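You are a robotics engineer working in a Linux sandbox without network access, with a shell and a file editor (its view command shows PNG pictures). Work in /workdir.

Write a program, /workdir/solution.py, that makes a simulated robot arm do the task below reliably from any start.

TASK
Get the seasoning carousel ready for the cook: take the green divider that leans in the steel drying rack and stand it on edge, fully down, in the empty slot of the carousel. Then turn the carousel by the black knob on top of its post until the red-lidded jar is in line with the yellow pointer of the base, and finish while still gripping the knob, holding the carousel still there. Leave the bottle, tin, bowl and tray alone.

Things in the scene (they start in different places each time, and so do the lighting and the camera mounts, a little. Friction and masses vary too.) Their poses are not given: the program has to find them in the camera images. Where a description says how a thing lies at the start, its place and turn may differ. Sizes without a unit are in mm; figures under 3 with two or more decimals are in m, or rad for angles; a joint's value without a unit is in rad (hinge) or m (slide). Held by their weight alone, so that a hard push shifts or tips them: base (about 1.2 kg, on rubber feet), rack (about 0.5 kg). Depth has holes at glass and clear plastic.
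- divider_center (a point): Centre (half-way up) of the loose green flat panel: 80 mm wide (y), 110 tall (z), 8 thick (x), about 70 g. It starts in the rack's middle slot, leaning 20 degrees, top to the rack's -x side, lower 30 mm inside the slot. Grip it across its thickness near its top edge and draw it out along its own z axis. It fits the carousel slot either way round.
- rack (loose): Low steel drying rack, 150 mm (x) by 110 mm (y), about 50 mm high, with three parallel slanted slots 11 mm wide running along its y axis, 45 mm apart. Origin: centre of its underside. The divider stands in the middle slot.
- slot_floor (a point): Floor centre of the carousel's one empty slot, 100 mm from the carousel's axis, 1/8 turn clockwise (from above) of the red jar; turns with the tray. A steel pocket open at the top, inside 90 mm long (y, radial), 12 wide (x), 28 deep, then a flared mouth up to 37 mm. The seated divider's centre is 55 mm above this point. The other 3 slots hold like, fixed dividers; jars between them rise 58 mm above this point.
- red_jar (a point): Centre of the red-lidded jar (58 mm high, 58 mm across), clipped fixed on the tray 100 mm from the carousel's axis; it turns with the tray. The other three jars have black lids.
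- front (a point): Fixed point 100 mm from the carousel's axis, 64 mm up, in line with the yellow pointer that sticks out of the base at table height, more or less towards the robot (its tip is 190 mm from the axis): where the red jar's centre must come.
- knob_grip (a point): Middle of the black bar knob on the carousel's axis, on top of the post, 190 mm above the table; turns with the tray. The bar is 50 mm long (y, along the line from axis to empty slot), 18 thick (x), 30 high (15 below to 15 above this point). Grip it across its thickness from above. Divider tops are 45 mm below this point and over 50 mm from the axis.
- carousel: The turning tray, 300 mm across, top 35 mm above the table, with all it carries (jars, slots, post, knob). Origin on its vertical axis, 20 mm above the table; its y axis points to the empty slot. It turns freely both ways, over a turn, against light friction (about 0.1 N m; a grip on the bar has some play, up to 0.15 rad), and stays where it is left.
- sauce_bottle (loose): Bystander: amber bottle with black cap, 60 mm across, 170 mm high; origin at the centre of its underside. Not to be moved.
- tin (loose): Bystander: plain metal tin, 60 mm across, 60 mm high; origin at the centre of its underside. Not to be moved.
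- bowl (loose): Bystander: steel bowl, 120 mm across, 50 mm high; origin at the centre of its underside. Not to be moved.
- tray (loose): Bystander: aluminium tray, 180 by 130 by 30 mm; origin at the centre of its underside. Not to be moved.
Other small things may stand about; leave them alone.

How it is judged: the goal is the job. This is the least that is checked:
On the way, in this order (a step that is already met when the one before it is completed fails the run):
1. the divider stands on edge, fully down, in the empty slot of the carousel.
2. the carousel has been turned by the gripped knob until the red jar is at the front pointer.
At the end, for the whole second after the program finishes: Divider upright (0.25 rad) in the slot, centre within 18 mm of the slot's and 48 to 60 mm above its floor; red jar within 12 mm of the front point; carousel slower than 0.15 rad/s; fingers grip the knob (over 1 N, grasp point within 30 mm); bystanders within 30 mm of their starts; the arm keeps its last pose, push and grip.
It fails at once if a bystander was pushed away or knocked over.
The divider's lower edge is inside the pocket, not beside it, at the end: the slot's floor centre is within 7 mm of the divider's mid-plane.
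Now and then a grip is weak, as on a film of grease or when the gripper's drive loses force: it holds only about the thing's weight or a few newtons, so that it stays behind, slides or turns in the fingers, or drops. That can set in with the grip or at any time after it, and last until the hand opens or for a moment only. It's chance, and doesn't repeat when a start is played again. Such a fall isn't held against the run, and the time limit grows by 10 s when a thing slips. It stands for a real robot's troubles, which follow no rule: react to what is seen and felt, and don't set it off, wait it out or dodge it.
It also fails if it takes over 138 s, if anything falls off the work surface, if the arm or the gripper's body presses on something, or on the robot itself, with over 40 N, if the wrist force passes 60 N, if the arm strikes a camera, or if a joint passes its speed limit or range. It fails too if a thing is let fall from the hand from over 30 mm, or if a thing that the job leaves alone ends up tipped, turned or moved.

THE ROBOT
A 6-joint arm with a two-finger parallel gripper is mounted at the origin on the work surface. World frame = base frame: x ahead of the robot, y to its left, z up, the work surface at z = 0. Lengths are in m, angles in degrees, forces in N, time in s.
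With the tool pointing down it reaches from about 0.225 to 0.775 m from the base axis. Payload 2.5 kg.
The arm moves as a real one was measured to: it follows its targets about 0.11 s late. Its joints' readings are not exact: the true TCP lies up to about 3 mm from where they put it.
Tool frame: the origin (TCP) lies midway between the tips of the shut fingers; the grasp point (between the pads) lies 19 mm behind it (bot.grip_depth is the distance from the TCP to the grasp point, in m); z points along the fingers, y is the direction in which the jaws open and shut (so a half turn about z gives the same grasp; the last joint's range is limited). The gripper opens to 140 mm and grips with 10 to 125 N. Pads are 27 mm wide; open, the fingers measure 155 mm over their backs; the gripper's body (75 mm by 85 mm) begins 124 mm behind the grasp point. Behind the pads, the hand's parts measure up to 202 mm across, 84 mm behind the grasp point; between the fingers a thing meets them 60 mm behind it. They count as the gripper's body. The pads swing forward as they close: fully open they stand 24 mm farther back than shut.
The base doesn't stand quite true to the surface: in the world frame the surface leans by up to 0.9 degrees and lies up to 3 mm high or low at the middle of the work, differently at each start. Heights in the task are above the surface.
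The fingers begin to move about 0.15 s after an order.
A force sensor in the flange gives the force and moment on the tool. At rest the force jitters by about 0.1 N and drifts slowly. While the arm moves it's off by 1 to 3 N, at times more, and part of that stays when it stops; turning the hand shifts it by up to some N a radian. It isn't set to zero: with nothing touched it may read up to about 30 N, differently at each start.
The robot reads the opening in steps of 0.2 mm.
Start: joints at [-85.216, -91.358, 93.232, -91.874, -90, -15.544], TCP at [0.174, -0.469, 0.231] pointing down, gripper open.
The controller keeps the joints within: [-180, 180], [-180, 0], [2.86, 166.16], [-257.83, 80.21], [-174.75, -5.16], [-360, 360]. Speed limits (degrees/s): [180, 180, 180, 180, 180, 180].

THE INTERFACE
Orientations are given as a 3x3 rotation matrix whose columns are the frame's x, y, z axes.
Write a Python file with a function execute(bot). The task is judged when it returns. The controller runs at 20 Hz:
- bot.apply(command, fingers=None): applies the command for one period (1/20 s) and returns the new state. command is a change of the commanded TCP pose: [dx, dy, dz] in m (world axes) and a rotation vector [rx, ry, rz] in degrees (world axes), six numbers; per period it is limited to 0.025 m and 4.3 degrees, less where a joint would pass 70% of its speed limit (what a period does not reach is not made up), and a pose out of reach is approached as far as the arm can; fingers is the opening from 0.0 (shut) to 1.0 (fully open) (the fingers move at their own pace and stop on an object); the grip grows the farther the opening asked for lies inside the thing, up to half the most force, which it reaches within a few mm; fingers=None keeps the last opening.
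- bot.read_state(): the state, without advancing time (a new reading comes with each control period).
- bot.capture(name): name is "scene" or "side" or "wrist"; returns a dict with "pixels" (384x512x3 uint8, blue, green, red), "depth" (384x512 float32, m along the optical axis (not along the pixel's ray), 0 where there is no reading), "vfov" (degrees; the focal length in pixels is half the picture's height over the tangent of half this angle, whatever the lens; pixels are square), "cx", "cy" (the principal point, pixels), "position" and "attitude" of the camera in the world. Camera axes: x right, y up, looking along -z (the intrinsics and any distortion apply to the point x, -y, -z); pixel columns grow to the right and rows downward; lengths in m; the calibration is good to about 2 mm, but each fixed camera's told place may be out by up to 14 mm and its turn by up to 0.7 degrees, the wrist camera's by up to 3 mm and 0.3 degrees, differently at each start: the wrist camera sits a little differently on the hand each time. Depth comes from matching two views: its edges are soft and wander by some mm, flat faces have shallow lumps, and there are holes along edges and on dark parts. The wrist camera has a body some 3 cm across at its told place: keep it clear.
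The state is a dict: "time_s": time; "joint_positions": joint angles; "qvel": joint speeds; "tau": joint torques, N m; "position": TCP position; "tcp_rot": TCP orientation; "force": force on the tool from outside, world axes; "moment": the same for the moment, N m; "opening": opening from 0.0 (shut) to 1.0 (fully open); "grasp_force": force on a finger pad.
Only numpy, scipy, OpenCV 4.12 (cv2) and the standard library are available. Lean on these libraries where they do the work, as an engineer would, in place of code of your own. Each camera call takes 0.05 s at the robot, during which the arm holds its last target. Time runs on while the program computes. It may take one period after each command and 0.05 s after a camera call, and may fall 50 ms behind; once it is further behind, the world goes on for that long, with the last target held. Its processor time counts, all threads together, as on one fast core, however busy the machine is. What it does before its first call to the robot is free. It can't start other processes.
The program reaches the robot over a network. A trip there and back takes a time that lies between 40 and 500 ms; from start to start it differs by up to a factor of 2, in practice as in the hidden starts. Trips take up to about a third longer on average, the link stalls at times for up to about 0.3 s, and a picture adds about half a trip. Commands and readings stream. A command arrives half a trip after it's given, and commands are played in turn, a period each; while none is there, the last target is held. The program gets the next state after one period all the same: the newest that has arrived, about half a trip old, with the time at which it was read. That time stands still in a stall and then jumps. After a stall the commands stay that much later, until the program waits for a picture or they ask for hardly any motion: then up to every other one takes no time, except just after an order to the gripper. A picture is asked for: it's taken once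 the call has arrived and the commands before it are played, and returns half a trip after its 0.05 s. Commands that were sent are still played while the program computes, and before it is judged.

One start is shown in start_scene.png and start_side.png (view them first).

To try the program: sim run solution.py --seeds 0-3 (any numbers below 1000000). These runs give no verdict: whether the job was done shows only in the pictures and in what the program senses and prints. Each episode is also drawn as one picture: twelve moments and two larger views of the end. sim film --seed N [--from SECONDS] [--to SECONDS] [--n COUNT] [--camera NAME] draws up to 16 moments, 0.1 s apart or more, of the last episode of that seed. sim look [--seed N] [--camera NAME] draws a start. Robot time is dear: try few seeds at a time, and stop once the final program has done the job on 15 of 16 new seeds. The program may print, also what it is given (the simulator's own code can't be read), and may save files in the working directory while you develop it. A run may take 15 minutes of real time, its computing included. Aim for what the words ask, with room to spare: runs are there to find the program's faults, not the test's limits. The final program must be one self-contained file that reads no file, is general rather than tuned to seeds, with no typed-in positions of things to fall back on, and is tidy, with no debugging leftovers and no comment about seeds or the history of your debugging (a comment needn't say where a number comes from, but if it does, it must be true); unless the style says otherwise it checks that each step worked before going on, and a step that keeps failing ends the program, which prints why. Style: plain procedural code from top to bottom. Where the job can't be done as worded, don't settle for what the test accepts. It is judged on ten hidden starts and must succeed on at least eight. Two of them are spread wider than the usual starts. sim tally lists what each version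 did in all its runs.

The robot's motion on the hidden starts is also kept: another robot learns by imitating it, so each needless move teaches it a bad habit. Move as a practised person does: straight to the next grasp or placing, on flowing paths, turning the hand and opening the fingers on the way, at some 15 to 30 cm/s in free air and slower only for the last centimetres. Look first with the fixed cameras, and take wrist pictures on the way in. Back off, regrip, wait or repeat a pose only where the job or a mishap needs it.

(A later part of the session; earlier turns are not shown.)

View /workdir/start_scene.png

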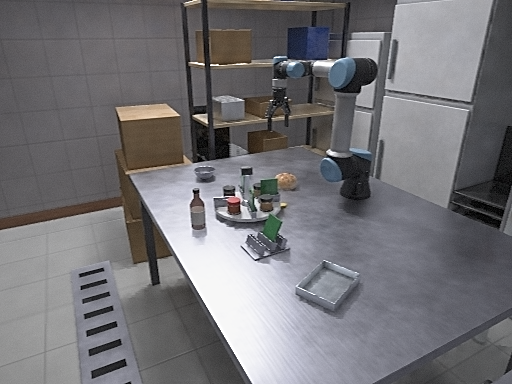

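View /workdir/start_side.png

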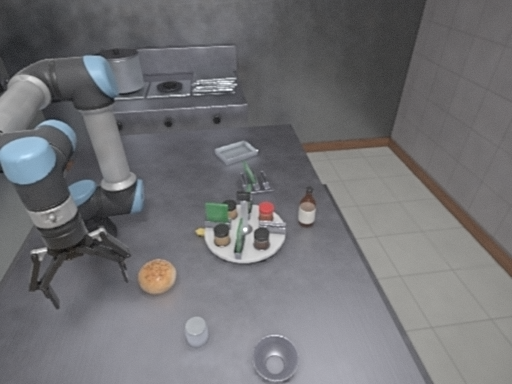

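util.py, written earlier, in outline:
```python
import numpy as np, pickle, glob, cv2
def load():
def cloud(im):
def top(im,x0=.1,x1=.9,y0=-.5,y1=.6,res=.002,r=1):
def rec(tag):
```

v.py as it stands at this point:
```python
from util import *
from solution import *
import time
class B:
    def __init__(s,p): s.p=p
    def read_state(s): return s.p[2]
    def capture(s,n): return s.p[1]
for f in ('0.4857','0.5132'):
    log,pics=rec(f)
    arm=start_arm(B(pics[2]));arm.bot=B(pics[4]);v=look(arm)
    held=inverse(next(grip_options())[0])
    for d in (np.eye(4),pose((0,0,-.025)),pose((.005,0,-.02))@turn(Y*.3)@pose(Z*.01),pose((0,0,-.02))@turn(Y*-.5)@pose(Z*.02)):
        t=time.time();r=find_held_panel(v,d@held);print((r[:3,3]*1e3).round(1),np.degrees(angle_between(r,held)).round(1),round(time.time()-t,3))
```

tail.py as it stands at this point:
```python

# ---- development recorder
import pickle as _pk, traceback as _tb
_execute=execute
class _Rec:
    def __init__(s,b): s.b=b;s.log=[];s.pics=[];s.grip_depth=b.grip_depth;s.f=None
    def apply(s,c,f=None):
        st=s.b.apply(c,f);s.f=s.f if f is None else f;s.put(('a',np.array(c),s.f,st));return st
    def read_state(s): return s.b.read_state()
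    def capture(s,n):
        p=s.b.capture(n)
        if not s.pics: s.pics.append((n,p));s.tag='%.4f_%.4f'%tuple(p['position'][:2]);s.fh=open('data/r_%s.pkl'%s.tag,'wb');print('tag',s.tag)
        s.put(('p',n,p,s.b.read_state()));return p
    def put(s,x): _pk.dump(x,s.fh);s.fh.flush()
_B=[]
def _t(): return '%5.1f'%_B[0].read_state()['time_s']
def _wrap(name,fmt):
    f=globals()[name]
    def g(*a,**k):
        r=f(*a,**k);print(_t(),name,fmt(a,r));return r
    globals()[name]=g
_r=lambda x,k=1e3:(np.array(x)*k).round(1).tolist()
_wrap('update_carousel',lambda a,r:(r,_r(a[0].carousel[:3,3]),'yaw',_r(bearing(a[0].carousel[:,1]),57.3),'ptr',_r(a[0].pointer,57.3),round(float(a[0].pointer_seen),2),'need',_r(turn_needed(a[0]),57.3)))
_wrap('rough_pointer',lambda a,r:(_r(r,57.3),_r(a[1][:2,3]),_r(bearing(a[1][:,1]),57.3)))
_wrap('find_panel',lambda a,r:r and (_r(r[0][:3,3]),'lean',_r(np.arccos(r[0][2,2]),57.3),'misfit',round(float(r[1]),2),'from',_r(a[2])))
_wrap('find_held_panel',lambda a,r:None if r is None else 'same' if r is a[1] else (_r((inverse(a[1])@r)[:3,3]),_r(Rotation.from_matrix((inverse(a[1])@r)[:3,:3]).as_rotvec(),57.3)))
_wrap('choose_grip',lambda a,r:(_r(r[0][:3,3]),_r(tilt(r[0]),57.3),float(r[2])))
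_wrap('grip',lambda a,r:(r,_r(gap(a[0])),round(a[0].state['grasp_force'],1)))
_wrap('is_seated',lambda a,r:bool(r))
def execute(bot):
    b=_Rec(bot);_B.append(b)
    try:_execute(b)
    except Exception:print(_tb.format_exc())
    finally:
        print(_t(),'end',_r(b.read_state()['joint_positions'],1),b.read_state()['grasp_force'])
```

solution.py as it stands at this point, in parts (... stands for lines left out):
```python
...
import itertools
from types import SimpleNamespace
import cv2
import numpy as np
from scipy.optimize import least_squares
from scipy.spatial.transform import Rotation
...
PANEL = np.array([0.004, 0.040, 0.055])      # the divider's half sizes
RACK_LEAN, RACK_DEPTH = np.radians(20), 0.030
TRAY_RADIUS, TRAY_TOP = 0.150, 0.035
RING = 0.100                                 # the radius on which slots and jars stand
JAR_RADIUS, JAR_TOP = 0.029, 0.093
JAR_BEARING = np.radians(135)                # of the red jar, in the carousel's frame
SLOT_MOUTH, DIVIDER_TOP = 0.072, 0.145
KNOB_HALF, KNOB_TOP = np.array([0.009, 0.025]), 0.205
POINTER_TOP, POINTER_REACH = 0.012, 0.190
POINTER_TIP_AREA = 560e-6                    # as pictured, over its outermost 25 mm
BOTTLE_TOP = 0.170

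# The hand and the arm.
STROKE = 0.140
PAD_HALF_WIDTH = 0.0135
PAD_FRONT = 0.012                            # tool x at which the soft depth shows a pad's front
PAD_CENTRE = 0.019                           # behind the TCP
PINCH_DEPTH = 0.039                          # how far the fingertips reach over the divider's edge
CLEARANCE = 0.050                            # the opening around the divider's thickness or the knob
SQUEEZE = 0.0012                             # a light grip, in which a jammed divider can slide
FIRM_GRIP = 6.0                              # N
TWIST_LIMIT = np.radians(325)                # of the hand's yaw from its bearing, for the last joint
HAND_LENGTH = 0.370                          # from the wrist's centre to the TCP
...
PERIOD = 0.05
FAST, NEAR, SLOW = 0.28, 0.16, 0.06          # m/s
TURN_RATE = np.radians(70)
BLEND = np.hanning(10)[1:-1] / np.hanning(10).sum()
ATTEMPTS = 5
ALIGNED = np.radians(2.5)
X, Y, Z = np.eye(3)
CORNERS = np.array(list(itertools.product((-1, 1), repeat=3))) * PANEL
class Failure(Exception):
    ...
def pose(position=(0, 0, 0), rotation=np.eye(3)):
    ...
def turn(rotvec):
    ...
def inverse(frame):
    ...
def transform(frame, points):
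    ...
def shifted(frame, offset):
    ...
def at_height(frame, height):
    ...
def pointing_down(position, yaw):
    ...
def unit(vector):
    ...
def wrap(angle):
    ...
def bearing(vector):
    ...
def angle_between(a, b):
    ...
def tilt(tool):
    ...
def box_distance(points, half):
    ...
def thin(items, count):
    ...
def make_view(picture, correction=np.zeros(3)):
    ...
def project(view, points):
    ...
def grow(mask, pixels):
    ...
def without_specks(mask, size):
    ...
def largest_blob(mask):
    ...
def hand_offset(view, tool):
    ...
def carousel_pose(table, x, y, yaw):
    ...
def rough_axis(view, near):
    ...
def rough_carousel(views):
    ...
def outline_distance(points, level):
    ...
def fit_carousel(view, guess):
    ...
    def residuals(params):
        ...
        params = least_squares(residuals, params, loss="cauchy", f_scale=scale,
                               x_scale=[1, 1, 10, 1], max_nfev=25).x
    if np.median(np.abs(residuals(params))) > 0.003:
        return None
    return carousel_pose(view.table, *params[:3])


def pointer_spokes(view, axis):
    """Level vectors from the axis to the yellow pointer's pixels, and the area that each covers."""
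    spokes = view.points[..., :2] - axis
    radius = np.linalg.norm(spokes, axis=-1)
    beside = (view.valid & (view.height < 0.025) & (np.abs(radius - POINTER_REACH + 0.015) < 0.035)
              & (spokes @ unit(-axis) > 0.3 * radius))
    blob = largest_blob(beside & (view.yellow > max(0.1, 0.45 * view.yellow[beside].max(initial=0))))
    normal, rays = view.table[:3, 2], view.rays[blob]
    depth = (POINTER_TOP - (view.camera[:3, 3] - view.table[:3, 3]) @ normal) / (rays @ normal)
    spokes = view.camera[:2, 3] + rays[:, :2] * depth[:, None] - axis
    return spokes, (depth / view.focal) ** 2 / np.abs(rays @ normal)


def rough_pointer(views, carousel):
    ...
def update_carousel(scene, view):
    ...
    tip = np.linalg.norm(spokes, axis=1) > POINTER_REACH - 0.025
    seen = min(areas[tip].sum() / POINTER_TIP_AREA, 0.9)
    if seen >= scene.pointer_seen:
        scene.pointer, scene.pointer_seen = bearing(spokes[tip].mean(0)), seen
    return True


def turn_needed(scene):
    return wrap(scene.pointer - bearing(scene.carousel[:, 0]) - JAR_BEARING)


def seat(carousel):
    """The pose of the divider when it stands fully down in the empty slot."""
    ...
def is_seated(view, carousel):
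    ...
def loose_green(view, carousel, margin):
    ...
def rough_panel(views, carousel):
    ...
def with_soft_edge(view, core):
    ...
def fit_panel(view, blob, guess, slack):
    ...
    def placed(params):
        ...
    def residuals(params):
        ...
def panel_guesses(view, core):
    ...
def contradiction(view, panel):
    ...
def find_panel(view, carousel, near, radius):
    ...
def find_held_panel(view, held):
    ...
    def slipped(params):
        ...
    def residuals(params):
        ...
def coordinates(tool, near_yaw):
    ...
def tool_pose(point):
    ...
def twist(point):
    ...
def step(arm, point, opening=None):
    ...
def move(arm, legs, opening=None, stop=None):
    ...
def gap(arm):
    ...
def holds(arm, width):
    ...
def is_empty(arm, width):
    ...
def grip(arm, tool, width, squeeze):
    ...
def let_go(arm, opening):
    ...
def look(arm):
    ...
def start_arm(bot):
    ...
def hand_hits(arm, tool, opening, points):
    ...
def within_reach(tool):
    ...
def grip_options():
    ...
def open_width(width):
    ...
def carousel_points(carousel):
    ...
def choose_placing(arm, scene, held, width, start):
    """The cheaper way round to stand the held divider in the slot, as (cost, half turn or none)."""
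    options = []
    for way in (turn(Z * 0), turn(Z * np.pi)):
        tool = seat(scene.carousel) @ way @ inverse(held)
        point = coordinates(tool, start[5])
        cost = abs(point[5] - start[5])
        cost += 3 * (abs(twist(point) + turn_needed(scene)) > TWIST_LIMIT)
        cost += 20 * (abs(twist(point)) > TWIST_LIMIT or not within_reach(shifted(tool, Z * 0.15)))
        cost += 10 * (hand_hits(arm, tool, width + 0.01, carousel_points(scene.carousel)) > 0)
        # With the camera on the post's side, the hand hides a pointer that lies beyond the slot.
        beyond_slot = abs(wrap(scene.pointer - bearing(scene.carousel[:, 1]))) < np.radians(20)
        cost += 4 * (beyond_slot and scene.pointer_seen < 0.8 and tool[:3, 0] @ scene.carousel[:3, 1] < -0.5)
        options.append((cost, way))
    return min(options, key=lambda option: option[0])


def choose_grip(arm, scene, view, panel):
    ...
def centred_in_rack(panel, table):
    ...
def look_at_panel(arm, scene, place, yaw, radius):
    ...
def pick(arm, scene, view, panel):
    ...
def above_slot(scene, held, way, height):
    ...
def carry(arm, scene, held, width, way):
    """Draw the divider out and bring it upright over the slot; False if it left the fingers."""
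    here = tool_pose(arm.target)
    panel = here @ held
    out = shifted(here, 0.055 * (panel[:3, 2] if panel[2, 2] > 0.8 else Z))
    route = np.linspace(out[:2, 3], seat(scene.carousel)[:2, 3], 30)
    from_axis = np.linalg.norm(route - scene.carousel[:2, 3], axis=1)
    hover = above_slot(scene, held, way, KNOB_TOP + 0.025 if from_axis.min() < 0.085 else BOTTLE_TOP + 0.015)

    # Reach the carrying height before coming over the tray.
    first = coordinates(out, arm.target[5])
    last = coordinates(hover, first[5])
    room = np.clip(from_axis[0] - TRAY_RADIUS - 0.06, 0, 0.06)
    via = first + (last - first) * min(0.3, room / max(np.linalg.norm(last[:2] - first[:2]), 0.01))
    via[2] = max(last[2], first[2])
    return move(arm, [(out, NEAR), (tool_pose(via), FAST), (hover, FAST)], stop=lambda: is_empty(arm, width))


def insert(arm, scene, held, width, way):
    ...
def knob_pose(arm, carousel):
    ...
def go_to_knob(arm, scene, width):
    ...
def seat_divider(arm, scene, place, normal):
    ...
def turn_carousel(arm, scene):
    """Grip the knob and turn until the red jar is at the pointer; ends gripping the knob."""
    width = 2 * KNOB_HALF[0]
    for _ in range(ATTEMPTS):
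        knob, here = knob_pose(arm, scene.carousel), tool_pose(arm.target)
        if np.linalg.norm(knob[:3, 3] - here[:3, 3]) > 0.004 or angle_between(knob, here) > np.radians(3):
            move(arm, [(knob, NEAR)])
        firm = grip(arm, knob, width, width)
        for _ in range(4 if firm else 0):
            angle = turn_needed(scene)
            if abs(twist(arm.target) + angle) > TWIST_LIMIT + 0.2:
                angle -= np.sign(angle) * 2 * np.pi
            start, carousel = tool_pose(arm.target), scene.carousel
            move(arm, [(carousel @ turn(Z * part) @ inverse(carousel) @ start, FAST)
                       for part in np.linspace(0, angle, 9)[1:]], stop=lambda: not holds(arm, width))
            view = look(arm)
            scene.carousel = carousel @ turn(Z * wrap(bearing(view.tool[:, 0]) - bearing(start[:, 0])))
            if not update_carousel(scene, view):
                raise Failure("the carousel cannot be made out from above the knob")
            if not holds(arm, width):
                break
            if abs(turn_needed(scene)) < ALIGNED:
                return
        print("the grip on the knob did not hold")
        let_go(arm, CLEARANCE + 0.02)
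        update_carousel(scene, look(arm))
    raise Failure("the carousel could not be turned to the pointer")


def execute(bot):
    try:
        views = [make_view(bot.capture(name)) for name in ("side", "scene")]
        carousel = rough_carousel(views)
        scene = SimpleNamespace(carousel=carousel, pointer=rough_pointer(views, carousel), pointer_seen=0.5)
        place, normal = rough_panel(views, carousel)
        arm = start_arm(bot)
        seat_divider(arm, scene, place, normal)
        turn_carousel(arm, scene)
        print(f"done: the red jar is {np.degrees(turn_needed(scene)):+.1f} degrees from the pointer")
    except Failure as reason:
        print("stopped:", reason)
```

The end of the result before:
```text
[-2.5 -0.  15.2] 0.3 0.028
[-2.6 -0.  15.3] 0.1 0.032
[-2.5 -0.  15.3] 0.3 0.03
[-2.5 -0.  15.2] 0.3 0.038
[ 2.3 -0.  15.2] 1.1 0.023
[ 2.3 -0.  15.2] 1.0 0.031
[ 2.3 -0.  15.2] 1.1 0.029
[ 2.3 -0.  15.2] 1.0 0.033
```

```bash
cd /workdir; sim run dev.py --seeds 2-9
```

```text
seed 2: ran (20.18 s, 0.17 s of it while the program computed)
  peaks (forces smoothed over 0.04 s; joint_speed as a share of its limit): {'wrist_N': 16.89, 'joint_speed': 0.53}
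  printed:
    tag 0.4870_-0.9742
      1.2 rough_pointer (158.7, [550.7, -87.5], -17.0)
      5.8 find_panel ([550.8, 170.4, 71.2], 'lean', 25.5, 'misfit', 0.62, 'from', [535.1, 190.2, 86.4])
      5.8 choose_grip ([549.1, 171.2, 87.8], 19.9, 0.008)
      7.9 grip (True, 7.5, 17.0)
     10.9 update_carousel (True, [546.7, -92.8, 1.0], 'yaw', -16.3, 'ptr', 158.7, 0.5, 'need', 130.0)
     10.9 find_held_panel ([0.0, 3.2, 0.2], [0.2, -0.0, -0.0])
     14.9 update_carousel (True, [547.7, -92.7, 0.9], 'yaw', -16.5, 'ptr', 161.7, 0.82, 'need', 133.1)
     14.9 is_seated True
     15.6 grip (True, 17.4, 11.2)
     18.7 update_carousel (True, [545.8, -92.3, 1.0], 'yaw', 115.1, 'ptr', 161.7, 0.82, 'need', 1.5)
    done: the red jar is +1.5 degrees from the pointer
     18.7 end [-24.1, -83.2, 92.3, -99.0, -89.4, 39.3] 64.03045177459717
seed 3: ran (17.47 s, 0.2 s of it while the program computed)
  peaks (forces smoothed over 0.04 s; joint_speed as a share of its limit): {'wrist_N': 5.75, 'joint_speed': 0.56}
  printed:
    tag 0.4895_-0.9630
      0.9 rough_pointer (-174.2, [565.6, 105.6], -19.2)
      3.9 find_panel ([524.7, -226.3, 66.3], 'lean', 26.8, 'misfit', 0.61, 'from', [499.9, -218.0, 55.8])
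      3.9 choose_grip ([522.7, -225.9, 82.9], 21.0, 0.008)
      5.8 grip (True, 7.5, 17.9)
      8.6 update_carousel (True, [559.0, 99.4, 0.3], 'yaw', -16.7, 'ptr', -174.2, 0.5, 'need', 157.5)
      8.6 find_held_panel ([-0.0, -0.7, 0.8], [0.8, -0.0, -0.0])
     12.1 update_carousel (True, [559.0, 99.4, 0.3], 'yaw', -16.6, 'ptr', -175.8, 0.9, 'need', 155.9)
     12.1 is_seated True
     12.8 grip (True, 17.4, 10.3)
     16.0 update_carousel (True, [560.0, 97.6, 0.3], 'yaw', 137.9, 'ptr', -175.5, 0.9, 'need', 1.6)
    done: the red jar is +1.6 degrees from the pointer
     16.0 end [-4.0, -82.3, 91.6, -100.2, -89.6, -143.2] 62.94714331626892
seed 4: ran (19.24 s, 0.19 s of it while the program computed)
  peaks (forces smoothed over 0.04 s; joint_speed as a share of its limit): {'wrist_N': 13.6, 'joint_speed': 0.59}
  printed:
    tag 0.4861_-0.9697
      1.2 rough_pointer (159.0, [552.4, -236.3], 15.2)
      5.8 find_panel ([621.0, 169.6, 70.7], 'lean', 25.6, 'misfit', 0.59, 'from', [583.5, 184.0, 93.1])
      5.8 choose_grip ([619.4, 169.9, 87.3], 19.8, 0.008)
      7.8 grip (True, 7.5, 18.4)
     10.9 update_carousel (True, [553.9, -233.8, 4.7], 'yaw', 17.0, 'ptr', 161.1, 0.9, 'need', 99.1)
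     10.9 find_held_panel ([-0.0, -1.8, 0.5], [-0.6, 0.0, 0.0])
     14.5 update_carousel (True, [553.7, -232.8, 4.7], 'yaw', 17.2, 'ptr', 161.4, 0.9, 'need', 99.1)
     14.5 is_seated True
     15.3 grip (True, 15.6, 63.6)
     17.8 update_carousel (True, [552.5, -231.8, 4.8], 'yaw', 115.4, 'ptr', 161.4, 0.9, 'need', 0.9)
    done: the red jar is +0.9 degrees from the pointer
     17.8 end [-35.2, -76.6, 83.9, -97.1, -90.5, 28.5] 63.91972303390503
seed 5: ran (17.77 s, 0.22 s of it while the program computed)
  peaks (forces smoothed over 0.04 s; joint_speed as a share of its limit): {'wrist_N': 10.34, 'joint_speed': 0.52}
  printed:
    tag 0.4879_-0.9937
      1.2 rough_pointer (170.5, [582.9, 159.4], 73.6)
      4.8 find_panel ([491.4, -57.7, 68.0], 'lean', 26.1, 'misfit', 0.62, 'from', [451.5, -51.4, 87.5])
      4.8 choose_grip ([490.1, -57.5, 84.8], 19.8, 0.008)
      6.8 grip (True, 7.5, 17.9)
      9.9 update_carousel (True, [576.9, 165.5, 4.2], 'yaw', 77.9, 'ptr', 170.5, 0.5, 'need', 47.5)
     10.0 find_held_panel ([-0.0, -2.2, 0.3], [-0.7, 0.0, 0.0])
     13.8 update_carousel (True, [576.8, 165.7, 3.8], 'yaw', 77.9, 'ptr', 172.6, 0.57, 'need', 49.6)
     13.8 is_seated True
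     14.5 grip (True, 15.4, 63.0)
     16.3 update_carousel (True, [576.2, 165.7, 3.8], 'yaw', 126.4, 'ptr', 172.6, 0.57, 'need', 1.2)
    done: the red jar is +1.2 degrees from the pointer
     16.3 end [2.6, -77.3, 84.8, -97.7, -89.4, 55.0] 63.71013522148132
seed 6: ran (18.58 s, 0.19 s of it while the program computed)
  peaks (forces smoothed over 0.04 s; joint_speed as a share of its limit): {'wrist_N': 5.55, 'joint_speed': 0.63}
  printed:
    tag 0.4931_-0.9485
      1.4 rough_pointer (173.5, [518.0, -220.3], 80.0)
      6.0 find_panel ([652.6, 122.3, 73.2], 'lean', 25.4, 'misfit', 0.64, 'from', [630.9, 132.1, 82.4])
      6.0 choose_grip ([650.9, 122.4, 89.8], 19.6, 0.008)
      8.1 grip (True, 7.5, 17.8)
     10.8 update_carousel (True, [506.0, -221.1, 6.0], 'yaw', 83.5, 'ptr', 173.5, 0.5, 'need', 45.0)
     10.9 find_held_panel ([0.0, 2.7, 1.6], [0.9, -0.0, -0.0])
     14.6 update_carousel (True, [505.2, -220.6, 6.3], 'yaw', 83.4, 'ptr', 173.5, 0.5, 'need', 45.2)
     14.6 is_seated True
     15.3 grip (True, 17.4, 10.5)
     17.1 update_carousel (True, [504.4, -220.6, 6.3], 'yaw', 127.4, 'ptr', 173.5, 0.5, 'need', 1.1)
    done: the red jar is +1.1 degrees from the pointer
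     17.1 end [-37.5, -83.1, 91.3, -97.7, -90.3, 14.1] 63.43734383583069
seed 7: ran (19.67 s, 0.2 s of it while the program computed)
  peaks (forces smoothed over 0.04 s; joint_speed as a share of its limit): {'wrist_N': 7.88, 'joint_speed': 0.41}
  printed:
    tag 0.4699_-0.9896
      1.3 rough_pointer (166.4, [586.1, 110.1], -72.6)
      4.4 find_panel ([447.9, -164.8, 68.9], 'lean', 26.7, 'misfit', 0.68, 'from', [405.3, -159.7, 69.7])
      4.4 choose_grip ([446.3, -165.0, 85.7], 20.3, 0.008)
      6.5 grip (True, 7.5, 17.0)
      9.1 update_carousel (True, [596.7, 110.4, 5.7], 'yaw', -72.5, 'ptr', 166.4, 0.5, 'need', -166.1)
      9.1 find_held_panel ([0.0, 0.3, 0.5], [-0.3, 0.0, 0.0])
     12.9 update_carousel (True, [597.4, 111.1, 5.7], 'yaw', -72.4, 'ptr', 168.7, 0.88, 'need', -163.9)
     12.9 is_seated True
     13.7 grip (True, 15.3, 63.6)
     17.1 update_carousel (True, [598.3, 109.0, 5.7], 'yaw', 125.1, 'ptr', 167.5, 0.9, 'need', -2.6)
     18.2 update_carousel (True, [598.1, 109.1, 5.6], 'yaw', 121.8, 'ptr', 167.7, 0.9, 'need', 0.8)
    done: the red jar is +0.8 degrees from the pointer
     18.2 end [-2.9, -76.6, 83.8, -97.6, -89.3, 236.0] 63.46133351325989
seed 8: ran (20.01 s, 0.2 s of it while the program computed)
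  peaks (forces smoothed over 0.04 s; joint_speed as a share of its limit): {'wrist_N': 6.12, 'joint_speed': 0.59}
  printed:
    tag 0.5127_-0.9630
      1.3 rough_pointer (-167.9, [526.8, -87.5], -117.6)
      5.9 find_panel ([521.1, 214.8, 70.7], 'lean', 25.7, 'misfit', 0.61, 'from', [497.9, 201.2, 92.0])
      5.9 choose_grip ([519.7, 214.4, 87.4], 19.7, 0.008)
      8.0 grip (True, 7.5, 17.7)
     11.4 update_carousel (True, [526.8, -70.6, 3.4], 'yaw', -117.3, 'ptr', -166.2, 0.9, 'need', -93.9)
     11.5 find_held_panel ([-0.0, -2.3, 0.6], [0.1, -0.0, -0.0])
     15.3 update_carousel (True, [528.3, -70.3, 3.6], 'yaw', -117.4, 'ptr', -166.5, 0.9, 'need', -94.1)
     15.3 is_seated True
     16.1 grip (True, 15.3, 63.1)
     18.5 update_carousel (True, [528.9, -71.4, 3.6], 'yaw', 149.4, 'ptr', -166.5, 0.9, 'need', -0.9)
    done: the red jar is -0.9 degrees from the pointer
     18.5 end [-22.0, -85.7, 94.7, -98.7, -90.3, 189.6] 62.95247197151184
seed 9: ran (18.87 s, 0.2 s of it while the program computed)
  peaks (forces smoothed over 0.04 s; joint_speed as a share of its limit): {'wrist_N': 13.91, 'joint_speed': 0.47}
  printed:
    tag 0.4851_-0.9491
      1.3 rough_pointer (-167.4, [509.2, 229.5], 61.1)
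      4.3 find_panel ([459.8, -284.7, 72.8], 'lean', 25.6, 'misfit', 0.65, 'from', [413.7, -281.9, 87.6])
      4.3 choose_grip ([458.5, -284.1, 89.5], 19.5, 0.008)
      6.3 grip (True, 7.5, 17.1)
     10.3 update_carousel (True, [515.0, 223.8, 2.4], 'yaw', 60.6, 'ptr', -167.2, 0.9, 'need', 87.3)
     10.4 find_held_panel ([0.0, 3.0, 0.9], [1.6, -0.0, -0.0])
     14.2 update_carousel (True, [515.1, 224.7, 2.1], 'yaw', 60.4, 'ptr', -166.7, 0.9, 'need', 87.9)
     14.2 is_seated True
     15.0 grip (True, 15.4, 63.4)
     17.4 update_carousel (True, [514.6, 225.0, 2.3], 'yaw', 147.2, 'ptr', -166.7, 0.9, 'need', 1.1)
    done: the red jar is +1.1 degrees from the pointer
     17.4 end [10.2, -81.3, 89.7, -97.7, -90.4, 41.9] 63.68843078613281
seed 2 drawn, picture: /workdir/pics/film_24_2.png
seed 3 drawn, picture: /workdir/pics/film_24_3.png
seed 4 drawn, picture: /workdir/pics/film_24_4.png
seed 5 drawn, picture: /workdir/pics/film_24_5.png
seed 6 drawn, picture: /workdir/pics/film_24_6.png
seed 7 drawn, picture: /workdir/pics/film_24_7.png
seed 8 drawn, picture: /workdir/pics/film_24_8.png
seed 9 drawn, picture: /workdir/pics/film_24_9.png
8 run
```

```bash
cd /workdir; cat >> util.py <<'E'
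class B:
    def __init__(s,p): s.p=p
    def read_state(s): return s.p[2]
    def capture(s,n): return s.p[1]
E
cat > v.py <<'E'
from util import *
from solution import *
tags=['0.4857','0.5132','0.4870','0.4895','0.4861','0.4879','0.4931','0.4699','0.5127','0.4851']
img=np.full((1000,1600,3),255,np.uint8);T=[]
for i,f in enumerate(tags):
    log,pics=rec(f);t=np.array([s['time_s'] for _,_,s in log]);F=np.array([s['force'] for _,_,s in log]);F-=F[0]
    ox,oy=(i%2)*800,(i//2)*200+100
    for k,c in enumerate([(0,0,255),(0,160,0),(255,0,0)]):cv2.polylines(img,[np.c_[ox+t*40,oy-F[:,k]*5].astype(np.int32)],False,c)
    cv2.polylines(img,[np.c_[ox+t*40,oy+90-np.array([s['grasp_force'] for _,_,s in log])].astype(np.int32)],False,(0,0,0))
    cv2.polylines(img,[np.c_[ox+t*40,oy+90-np.array([s['position'][2]*500 for _,_,s in log])].astype(np.int32)],False,(170,170,170))
    vs=[make_view(p[1]) for p in pics[:2]];c=rough_carousel(vs);sc=SimpleNamespace(carousel=c,pointer=rough_pointer(vs,c),pointer_seen=.5);arm=start_arm(B(pics[2]));V=[]
    for p in pics[3:7]:
        arm.bot=B(p);v=look(arm)
        if len(V): update_carousel(sc,v)
        V.append((v,p[1]['pixels']))
    row=[]
    for v,px in V:
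        r,a=np.mgrid[.205:.135:-.0005,-.04:.04:.0005];P=transform(sc.carousel@turn(Z*(sc.pointer-bearing(sc.carousel[:,0]))),np.c_[r.ravel(),-a.ravel(),r.ravel()*0+.012])
        uv=project(v,P)[0].reshape(*r.shape,2).astype(np.float32);row.append(cv2.remap(px,uv,None,cv2.INTER_CUBIC))
    T.append(np.vstack(row))
cv2.imwrite('pics/a.png',img);cv2.imwrite('pics/b.png',np.hstack(T))
E
python3 v.py
```

View /workdir/pics/a.png

View /workdir/pics/b.png

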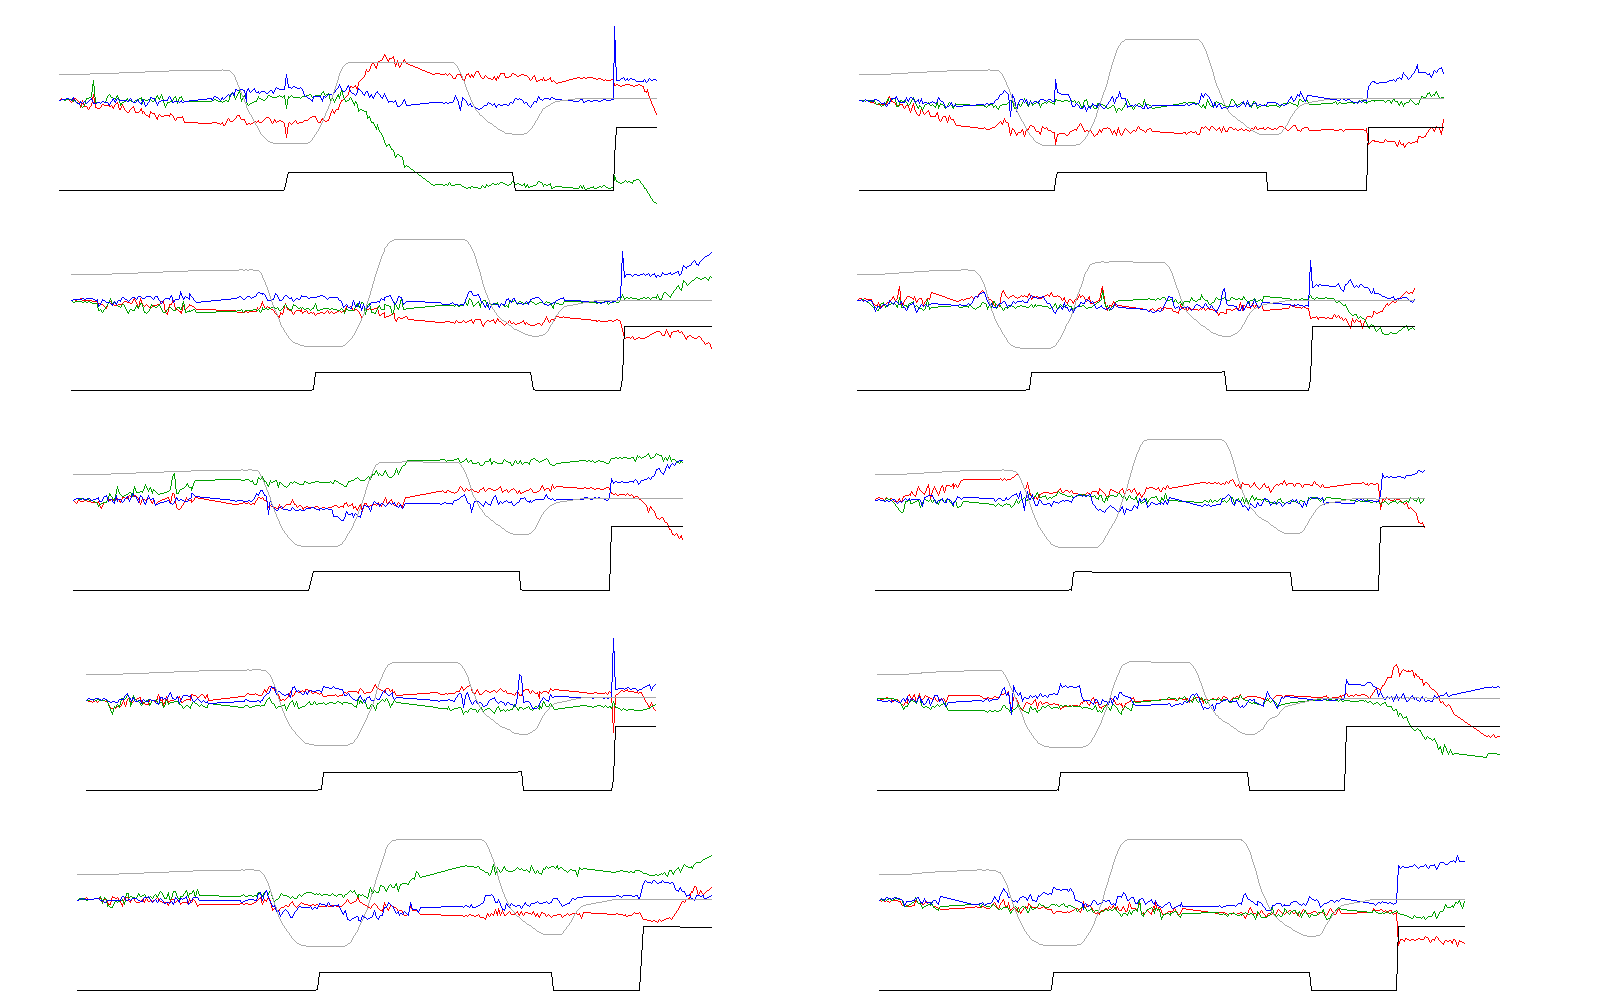

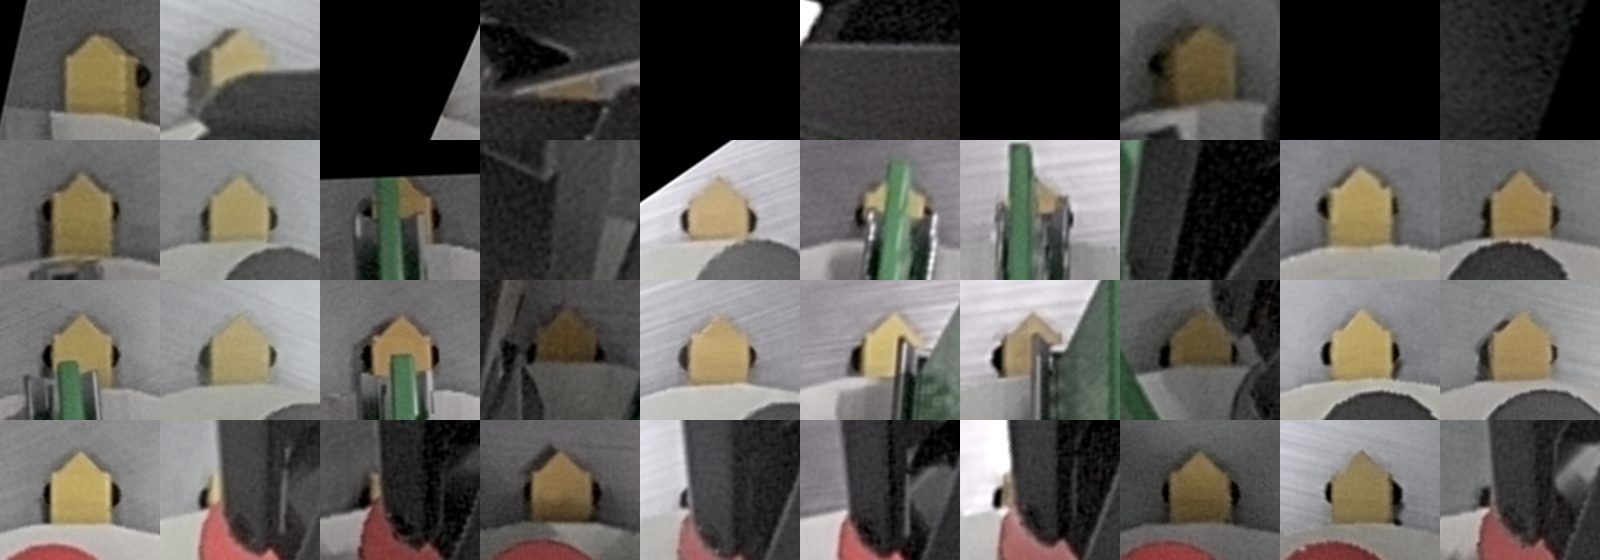

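```bash
cd /workdir; cat > ed.py <<'E'
s=open('solution.py').read()
def between(a,b,new):
    global s
    i=s.index(a);j=s.index(b,i);s=s[:i]+new+s[j:]
def rep(a,b):
    global s
    assert s.count(a)==1,a;s=s.replace(a,b)
def save(): open('solution.py','w').write(s)
E
python3 - <<'E'
exec(open('ed.py').read())
between('def pointer_spokes','def turn_needed','''def pointer_pixels(view, axis):
    """The low pixels beside the tray's rim: where they lie from the axis, and which are the pointer."""
    spokes = view.points[..., :2] - axis
    radius = np.linalg.norm(spokes, axis=-1)
    beside = (view.valid & (view.height < 0.025) & (np.abs(radius - POINTER_REACH + 0.015) < 0.035)
              & (spokes @ unit(-axis) > 0.3 * radius))
    blob = largest_blob(beside & (view.yellow > max(0.1, 0.45 * view.yellow[beside].max(initial=0))))
    beside &= grow(blob, 12)
    normal, rays = view.table[:3, 2], view.rays[beside]
    depth = (POINTER_TOP - (view.camera[:3, 3] - view.table[:3, 3]) @ normal) / (rays @ normal)
    return view.camera[:2, 3] + rays[:, :2] * depth[:, None] - axis, blob[beside]


def rough_pointer(views, carousel):
    """The pointer's bearing from the fixed cameras, or that of the robot if they don't see it."""
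    found = [pointer_pixels(view, rough_axis(view, carousel[:2, 3])) for view in views]
    spokes = np.concatenate([spokes[yellow] for spokes, yellow in found])
    return bearing(spokes.mean(0) if len(spokes) else -carousel[:2, 3])


def fit_pointer(view, carousel):
    """The bearing at which the pointer's outline fits best, and how many pixels speak for it."""
    spokes, yellow = pointer_pixels(view, carousel[:2, 3])
    if not yellow.any():
        return None, 0
    options = bearing(spokes[yellow].mean(0)) + np.radians(np.arange(-6, 6.1, 0.2))
    angles, radius = bearing(spokes.T) - options[:, None], np.linalg.norm(spokes, axis=1)
    half_width = np.minimum(POINTER_HALF_WIDTH, POINTER_REACH - radius * np.cos(angles))
    inside = (np.abs(radius * np.sin(angles)) < half_width) & (radius > TRAY_RADIUS + 0.01)
    score = inside @ np.where(yellow, 1, -1)
    return options[score >= score.max() - 2].mean(), score.max()


def update_carousel(scene, view):
    """Take the carousel, and the pointer if it shows better than before, from a wrist picture."""
    carousel = fit_carousel(view, scene.carousel)
    if carousel is None:
        return False
    scene.carousel = carousel
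    pointer, support = fit_pointer(view, carousel)
    if support >= max(POINTER_SUPPORT, 0.8 * scene.pointer_support):
        scene.pointer, scene.pointer_support = pointer, support
    return True


''')
between('POINTER_TOP,','BOTTLE_TOP','''POINTER_TOP, POINTER_REACH, POINTER_HALF_WIDTH = 0.012, 0.190, 0.015
POINTER_SUPPORT = 50                         # pixels, below which a sight of the pointer is too poor
KNOB_PLAY = np.radians(1)                    # by which the tray lags behind the turning hand
''')
rep('''beyond_slot and scene.pointer_seen < 0.8 and''','''beyond_slot and not scene.pointer_support and''')
rep("pointer_seen=0.5","pointer_support=0")
rep('''            start, carousel = tool''','''            angle += np.sign(angle) * KNOB_PLAY
            start, carousel = tool''')
save()
E
sed -i 's/a\[0\].pointer_seen/a[0].pointer_support/' tail.py
cat > v.py <<'E'
from util import *
from solution import *
tags=['0.4857','0.5132','0.4870','0.4895','0.4861','0.4879','0.4931','0.4699','0.5127','0.4851']
for i,f in enumerate(tags):
    log,pics=rec(f)
    vs=[make_view(p[1]) for p in pics[:2]];c=rough_carousel(vs);arm=start_arm(B(pics[2]));o=[]
    for p in pics[4:7]:
        arm.bot=B(p);v=look(arm);c2=fit_carousel(v,c);a,n=fit_pointer(v,c2);o.append((a and round(np.degrees(a).item()%360,1),int(n)))
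    print(i,round(np.degrees(rough_pointer(vs,c))%360,1),o)
E
python3 v.py
cat > fault.py <<'E'

# ---- fault injection: the fingers go slack for a moment, DELAY periods after the first grip on a thing of this width
_apply=_Rec.apply;_F={'n':None,'done':False};_grip=grip
def grip(arm,tool,width,sq):
    r=_grip(arm,tool,width,sq)
    if not _F['done'] and abs(width-WIDTH)<.001:_F['n']=0;_F['done']=True
    return r
def _ap(s,c,f=None):
    if _F['n'] is not None:
        _F['n']+=1
        if _F['n']==DELAY:_F['f']=s.f;print(_t(),'FAULT')
        if DELAY<=_F['n']<DELAY+LEN and f is None:f=SLACK/STROKE
        elif _F['n']==DELAY+LEN and f is None:f=_F['f']
    return _apply(s,c,f)
_Rec.apply=_ap
E
mk(){ (cat solution.py tail.py; echo "WIDTH,DELAY,LEN,SLACK=$2"; cat fault.py) > $1; }
mk f1.py 0.008,1,12,0.012; mk f2.py 0.008,30,6,0.010
sim run f1.py --seeds 3; sim run f2.py --seeds 4
```

```text
0 154.2 [(158.4, 223), (158.4, 307), (158.7, 315)]
1 198.4 [(201.1, 250), (201.1, 372), (201.6, 6)]
2 158.7 [(160.8, 75), (162.1, 250), (162.1, 5)]
3 185.8 [(None, 0), (184.2, 161), (184.6, 367)]
4 159.0 [(161.0, 291), (161.3, 367), (None, 0)]
5 170.4 [(171.0, 21), (171.0, 146), (None, 0)]
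6 173.5 [(174.4, 25), (175.1, 142), (174.7, 1)]
7 166.4 [(None, 0), (168.4, 198), (167.7, 368)]
8 192.1 [(193.4, 170), (193.2, 303), (192.8, 259)]
9 192.6 [(192.6, 239), (193.1, 361), (None, 0)]
seed 3: ran (21.87 s, 0.23 s of it while the program computed)
  peaks (forces smoothed over 0.04 s; joint_speed as a share of its limit): {'wrist_N': 5.9, 'joint_speed': 0.56}
  printed:
    tag 0.4895_-0.9630
      0.9 rough_pointer (-174.2, [565.6, 105.6], -19.2)
      3.9 find_panel ([525.0, -226.7, 65.9], 'lean', 27.1, 'misfit', 0.6, 'from', [499.9, -218.0, 55.8])
      3.9 choose_grip ([523.2, -226.2, 82.6], 21.0, 0.008)
      5.8 grip (True, 7.5, 18.0)
      5.8 FAULT
    the divider slipped out of the fingers
      8.2 find_panel ([524.0, -226.5, 65.9], 'lean', 26.7, 'misfit', 0.58, 'from', [520.8, -191.2, 205.1])
      8.2 choose_grip ([522.0, -226.1, 82.5], 20.9, 0.008)
     10.3 grip (True, 7.6, 9.7)
     13.0 update_carousel (True, [558.8, 99.0, 0.2], 'yaw', -16.9, 'ptr', -174.2, 0.0, 'need', 157.7)
     13.0 find_held_panel ([0.0, -0.2, 1.0], [0.8, -0.0, -0.0])
     16.7 update_carousel (True, [559.2, 99.5, 0.3], 'yaw', -16.7, 'ptr', -175.5, 166.0, 'need', 156.2)
     16.7 is_seated True
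     17.3 grip (True, 15.9, 46.1)
     20.4 update_carousel (True, [559.8, 97.6, 0.3], 'yaw', 139.2, 'ptr', -175.8, 357.0, 'need', -0.0)
    done: the red jar is -0.0 degrees from the pointer
     20.4 end [-4.0, -82.3, 91.6, -100.2, -89.6, -144.4] 62.95220375061035
seed 3 drawn, picture: /workdir/pics/film_25_3.png
1 run
seed 4: ran (38.06 s, 0.56 s of it while the program computed)
  peaks (forces smoothed over 0.04 s; joint_speed as a share of its limit): {'wrist_N': 3.31, 'joint_speed': 0.7}
  printed:
    tag 0.4861_-0.9697
      1.2 rough_pointer (159.0, [552.4, -236.3], 15.2)
      5.8 find_panel ([621.0, 170.1, 71.0], 'lean', 25.6, 'misfit', 0.61, 'from', [583.5, 184.0, 93.1])
      5.8 choose_grip ([619.3, 170.3, 87.6], 19.8, 0.008)
      7.8 grip (True, 7.5, 18.4)
      9.3 FAULT
    the divider slipped out of the fingers
     12.0 update_carousel (True, [554.4, -233.5, 4.7], 'yaw', 17.1, 'ptr', 160.9, 118.0, 'need', 98.8)
     12.1 find_panel ([740.4, -3.5, 15.4], 'lean', 78.1, 'misfit', 1.18, 'from', [648.9, -210.2, 255.9])
     14.1 find_panel ([742.9, 1.9, 6.3], 'lean', 89.7, 'misfit', 0.57, 'from', [740.4, -3.5, 15.4])
     14.1 choose_grip ([721.3, 5.5, 14.3], 49.7, 0.08)
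     18.4 grip (False, 79.0, 5.2)
    the grip on the divider did not take
     21.2 find_panel ([684.7, 13.7, 6.9], 'lean', 89.3, 'misfit', 0.61, 'from', [742.9, 1.9, 6.3])
     21.2 choose_grip ([663.4, 18.4, 15.0], 49.3, 0.08)
     24.4 grip (False, 78.9, 0.0)
    the grip on the divider did not take
     27.1 find_panel ([684.7, 14.3, 6.8], 'lean', 89.8, 'misfit', 0.62, 'from', [684.7, 13.7, 6.9])
     27.1 choose_grip ([663.2, 18.9, 14.7], 49.8, 0.08)
     30.3 grip (False, 78.9, 0.0)
    the grip on the divider did not take
     33.2 find_panel ([683.4, 12.7, 7.0], 'lean', 89.7, 'misfit', 0.61, 'from', [684.7, 14.3, 6.8])
     33.2 choose_grip ([661.8, 17.0, 15.0], 49.7, 0.08)
     36.4 grip (False, 78.9, 0.0)
    the grip on the divider did not take
    stopped: the divider could not be stood in the slot
     36.4 end [-9.9, -74.9, 111.3, -156.2, -90.7, 0.8] 0.0
seed 4 drawn, picture: /workdir/pics/film_26_4.png
1 run
```

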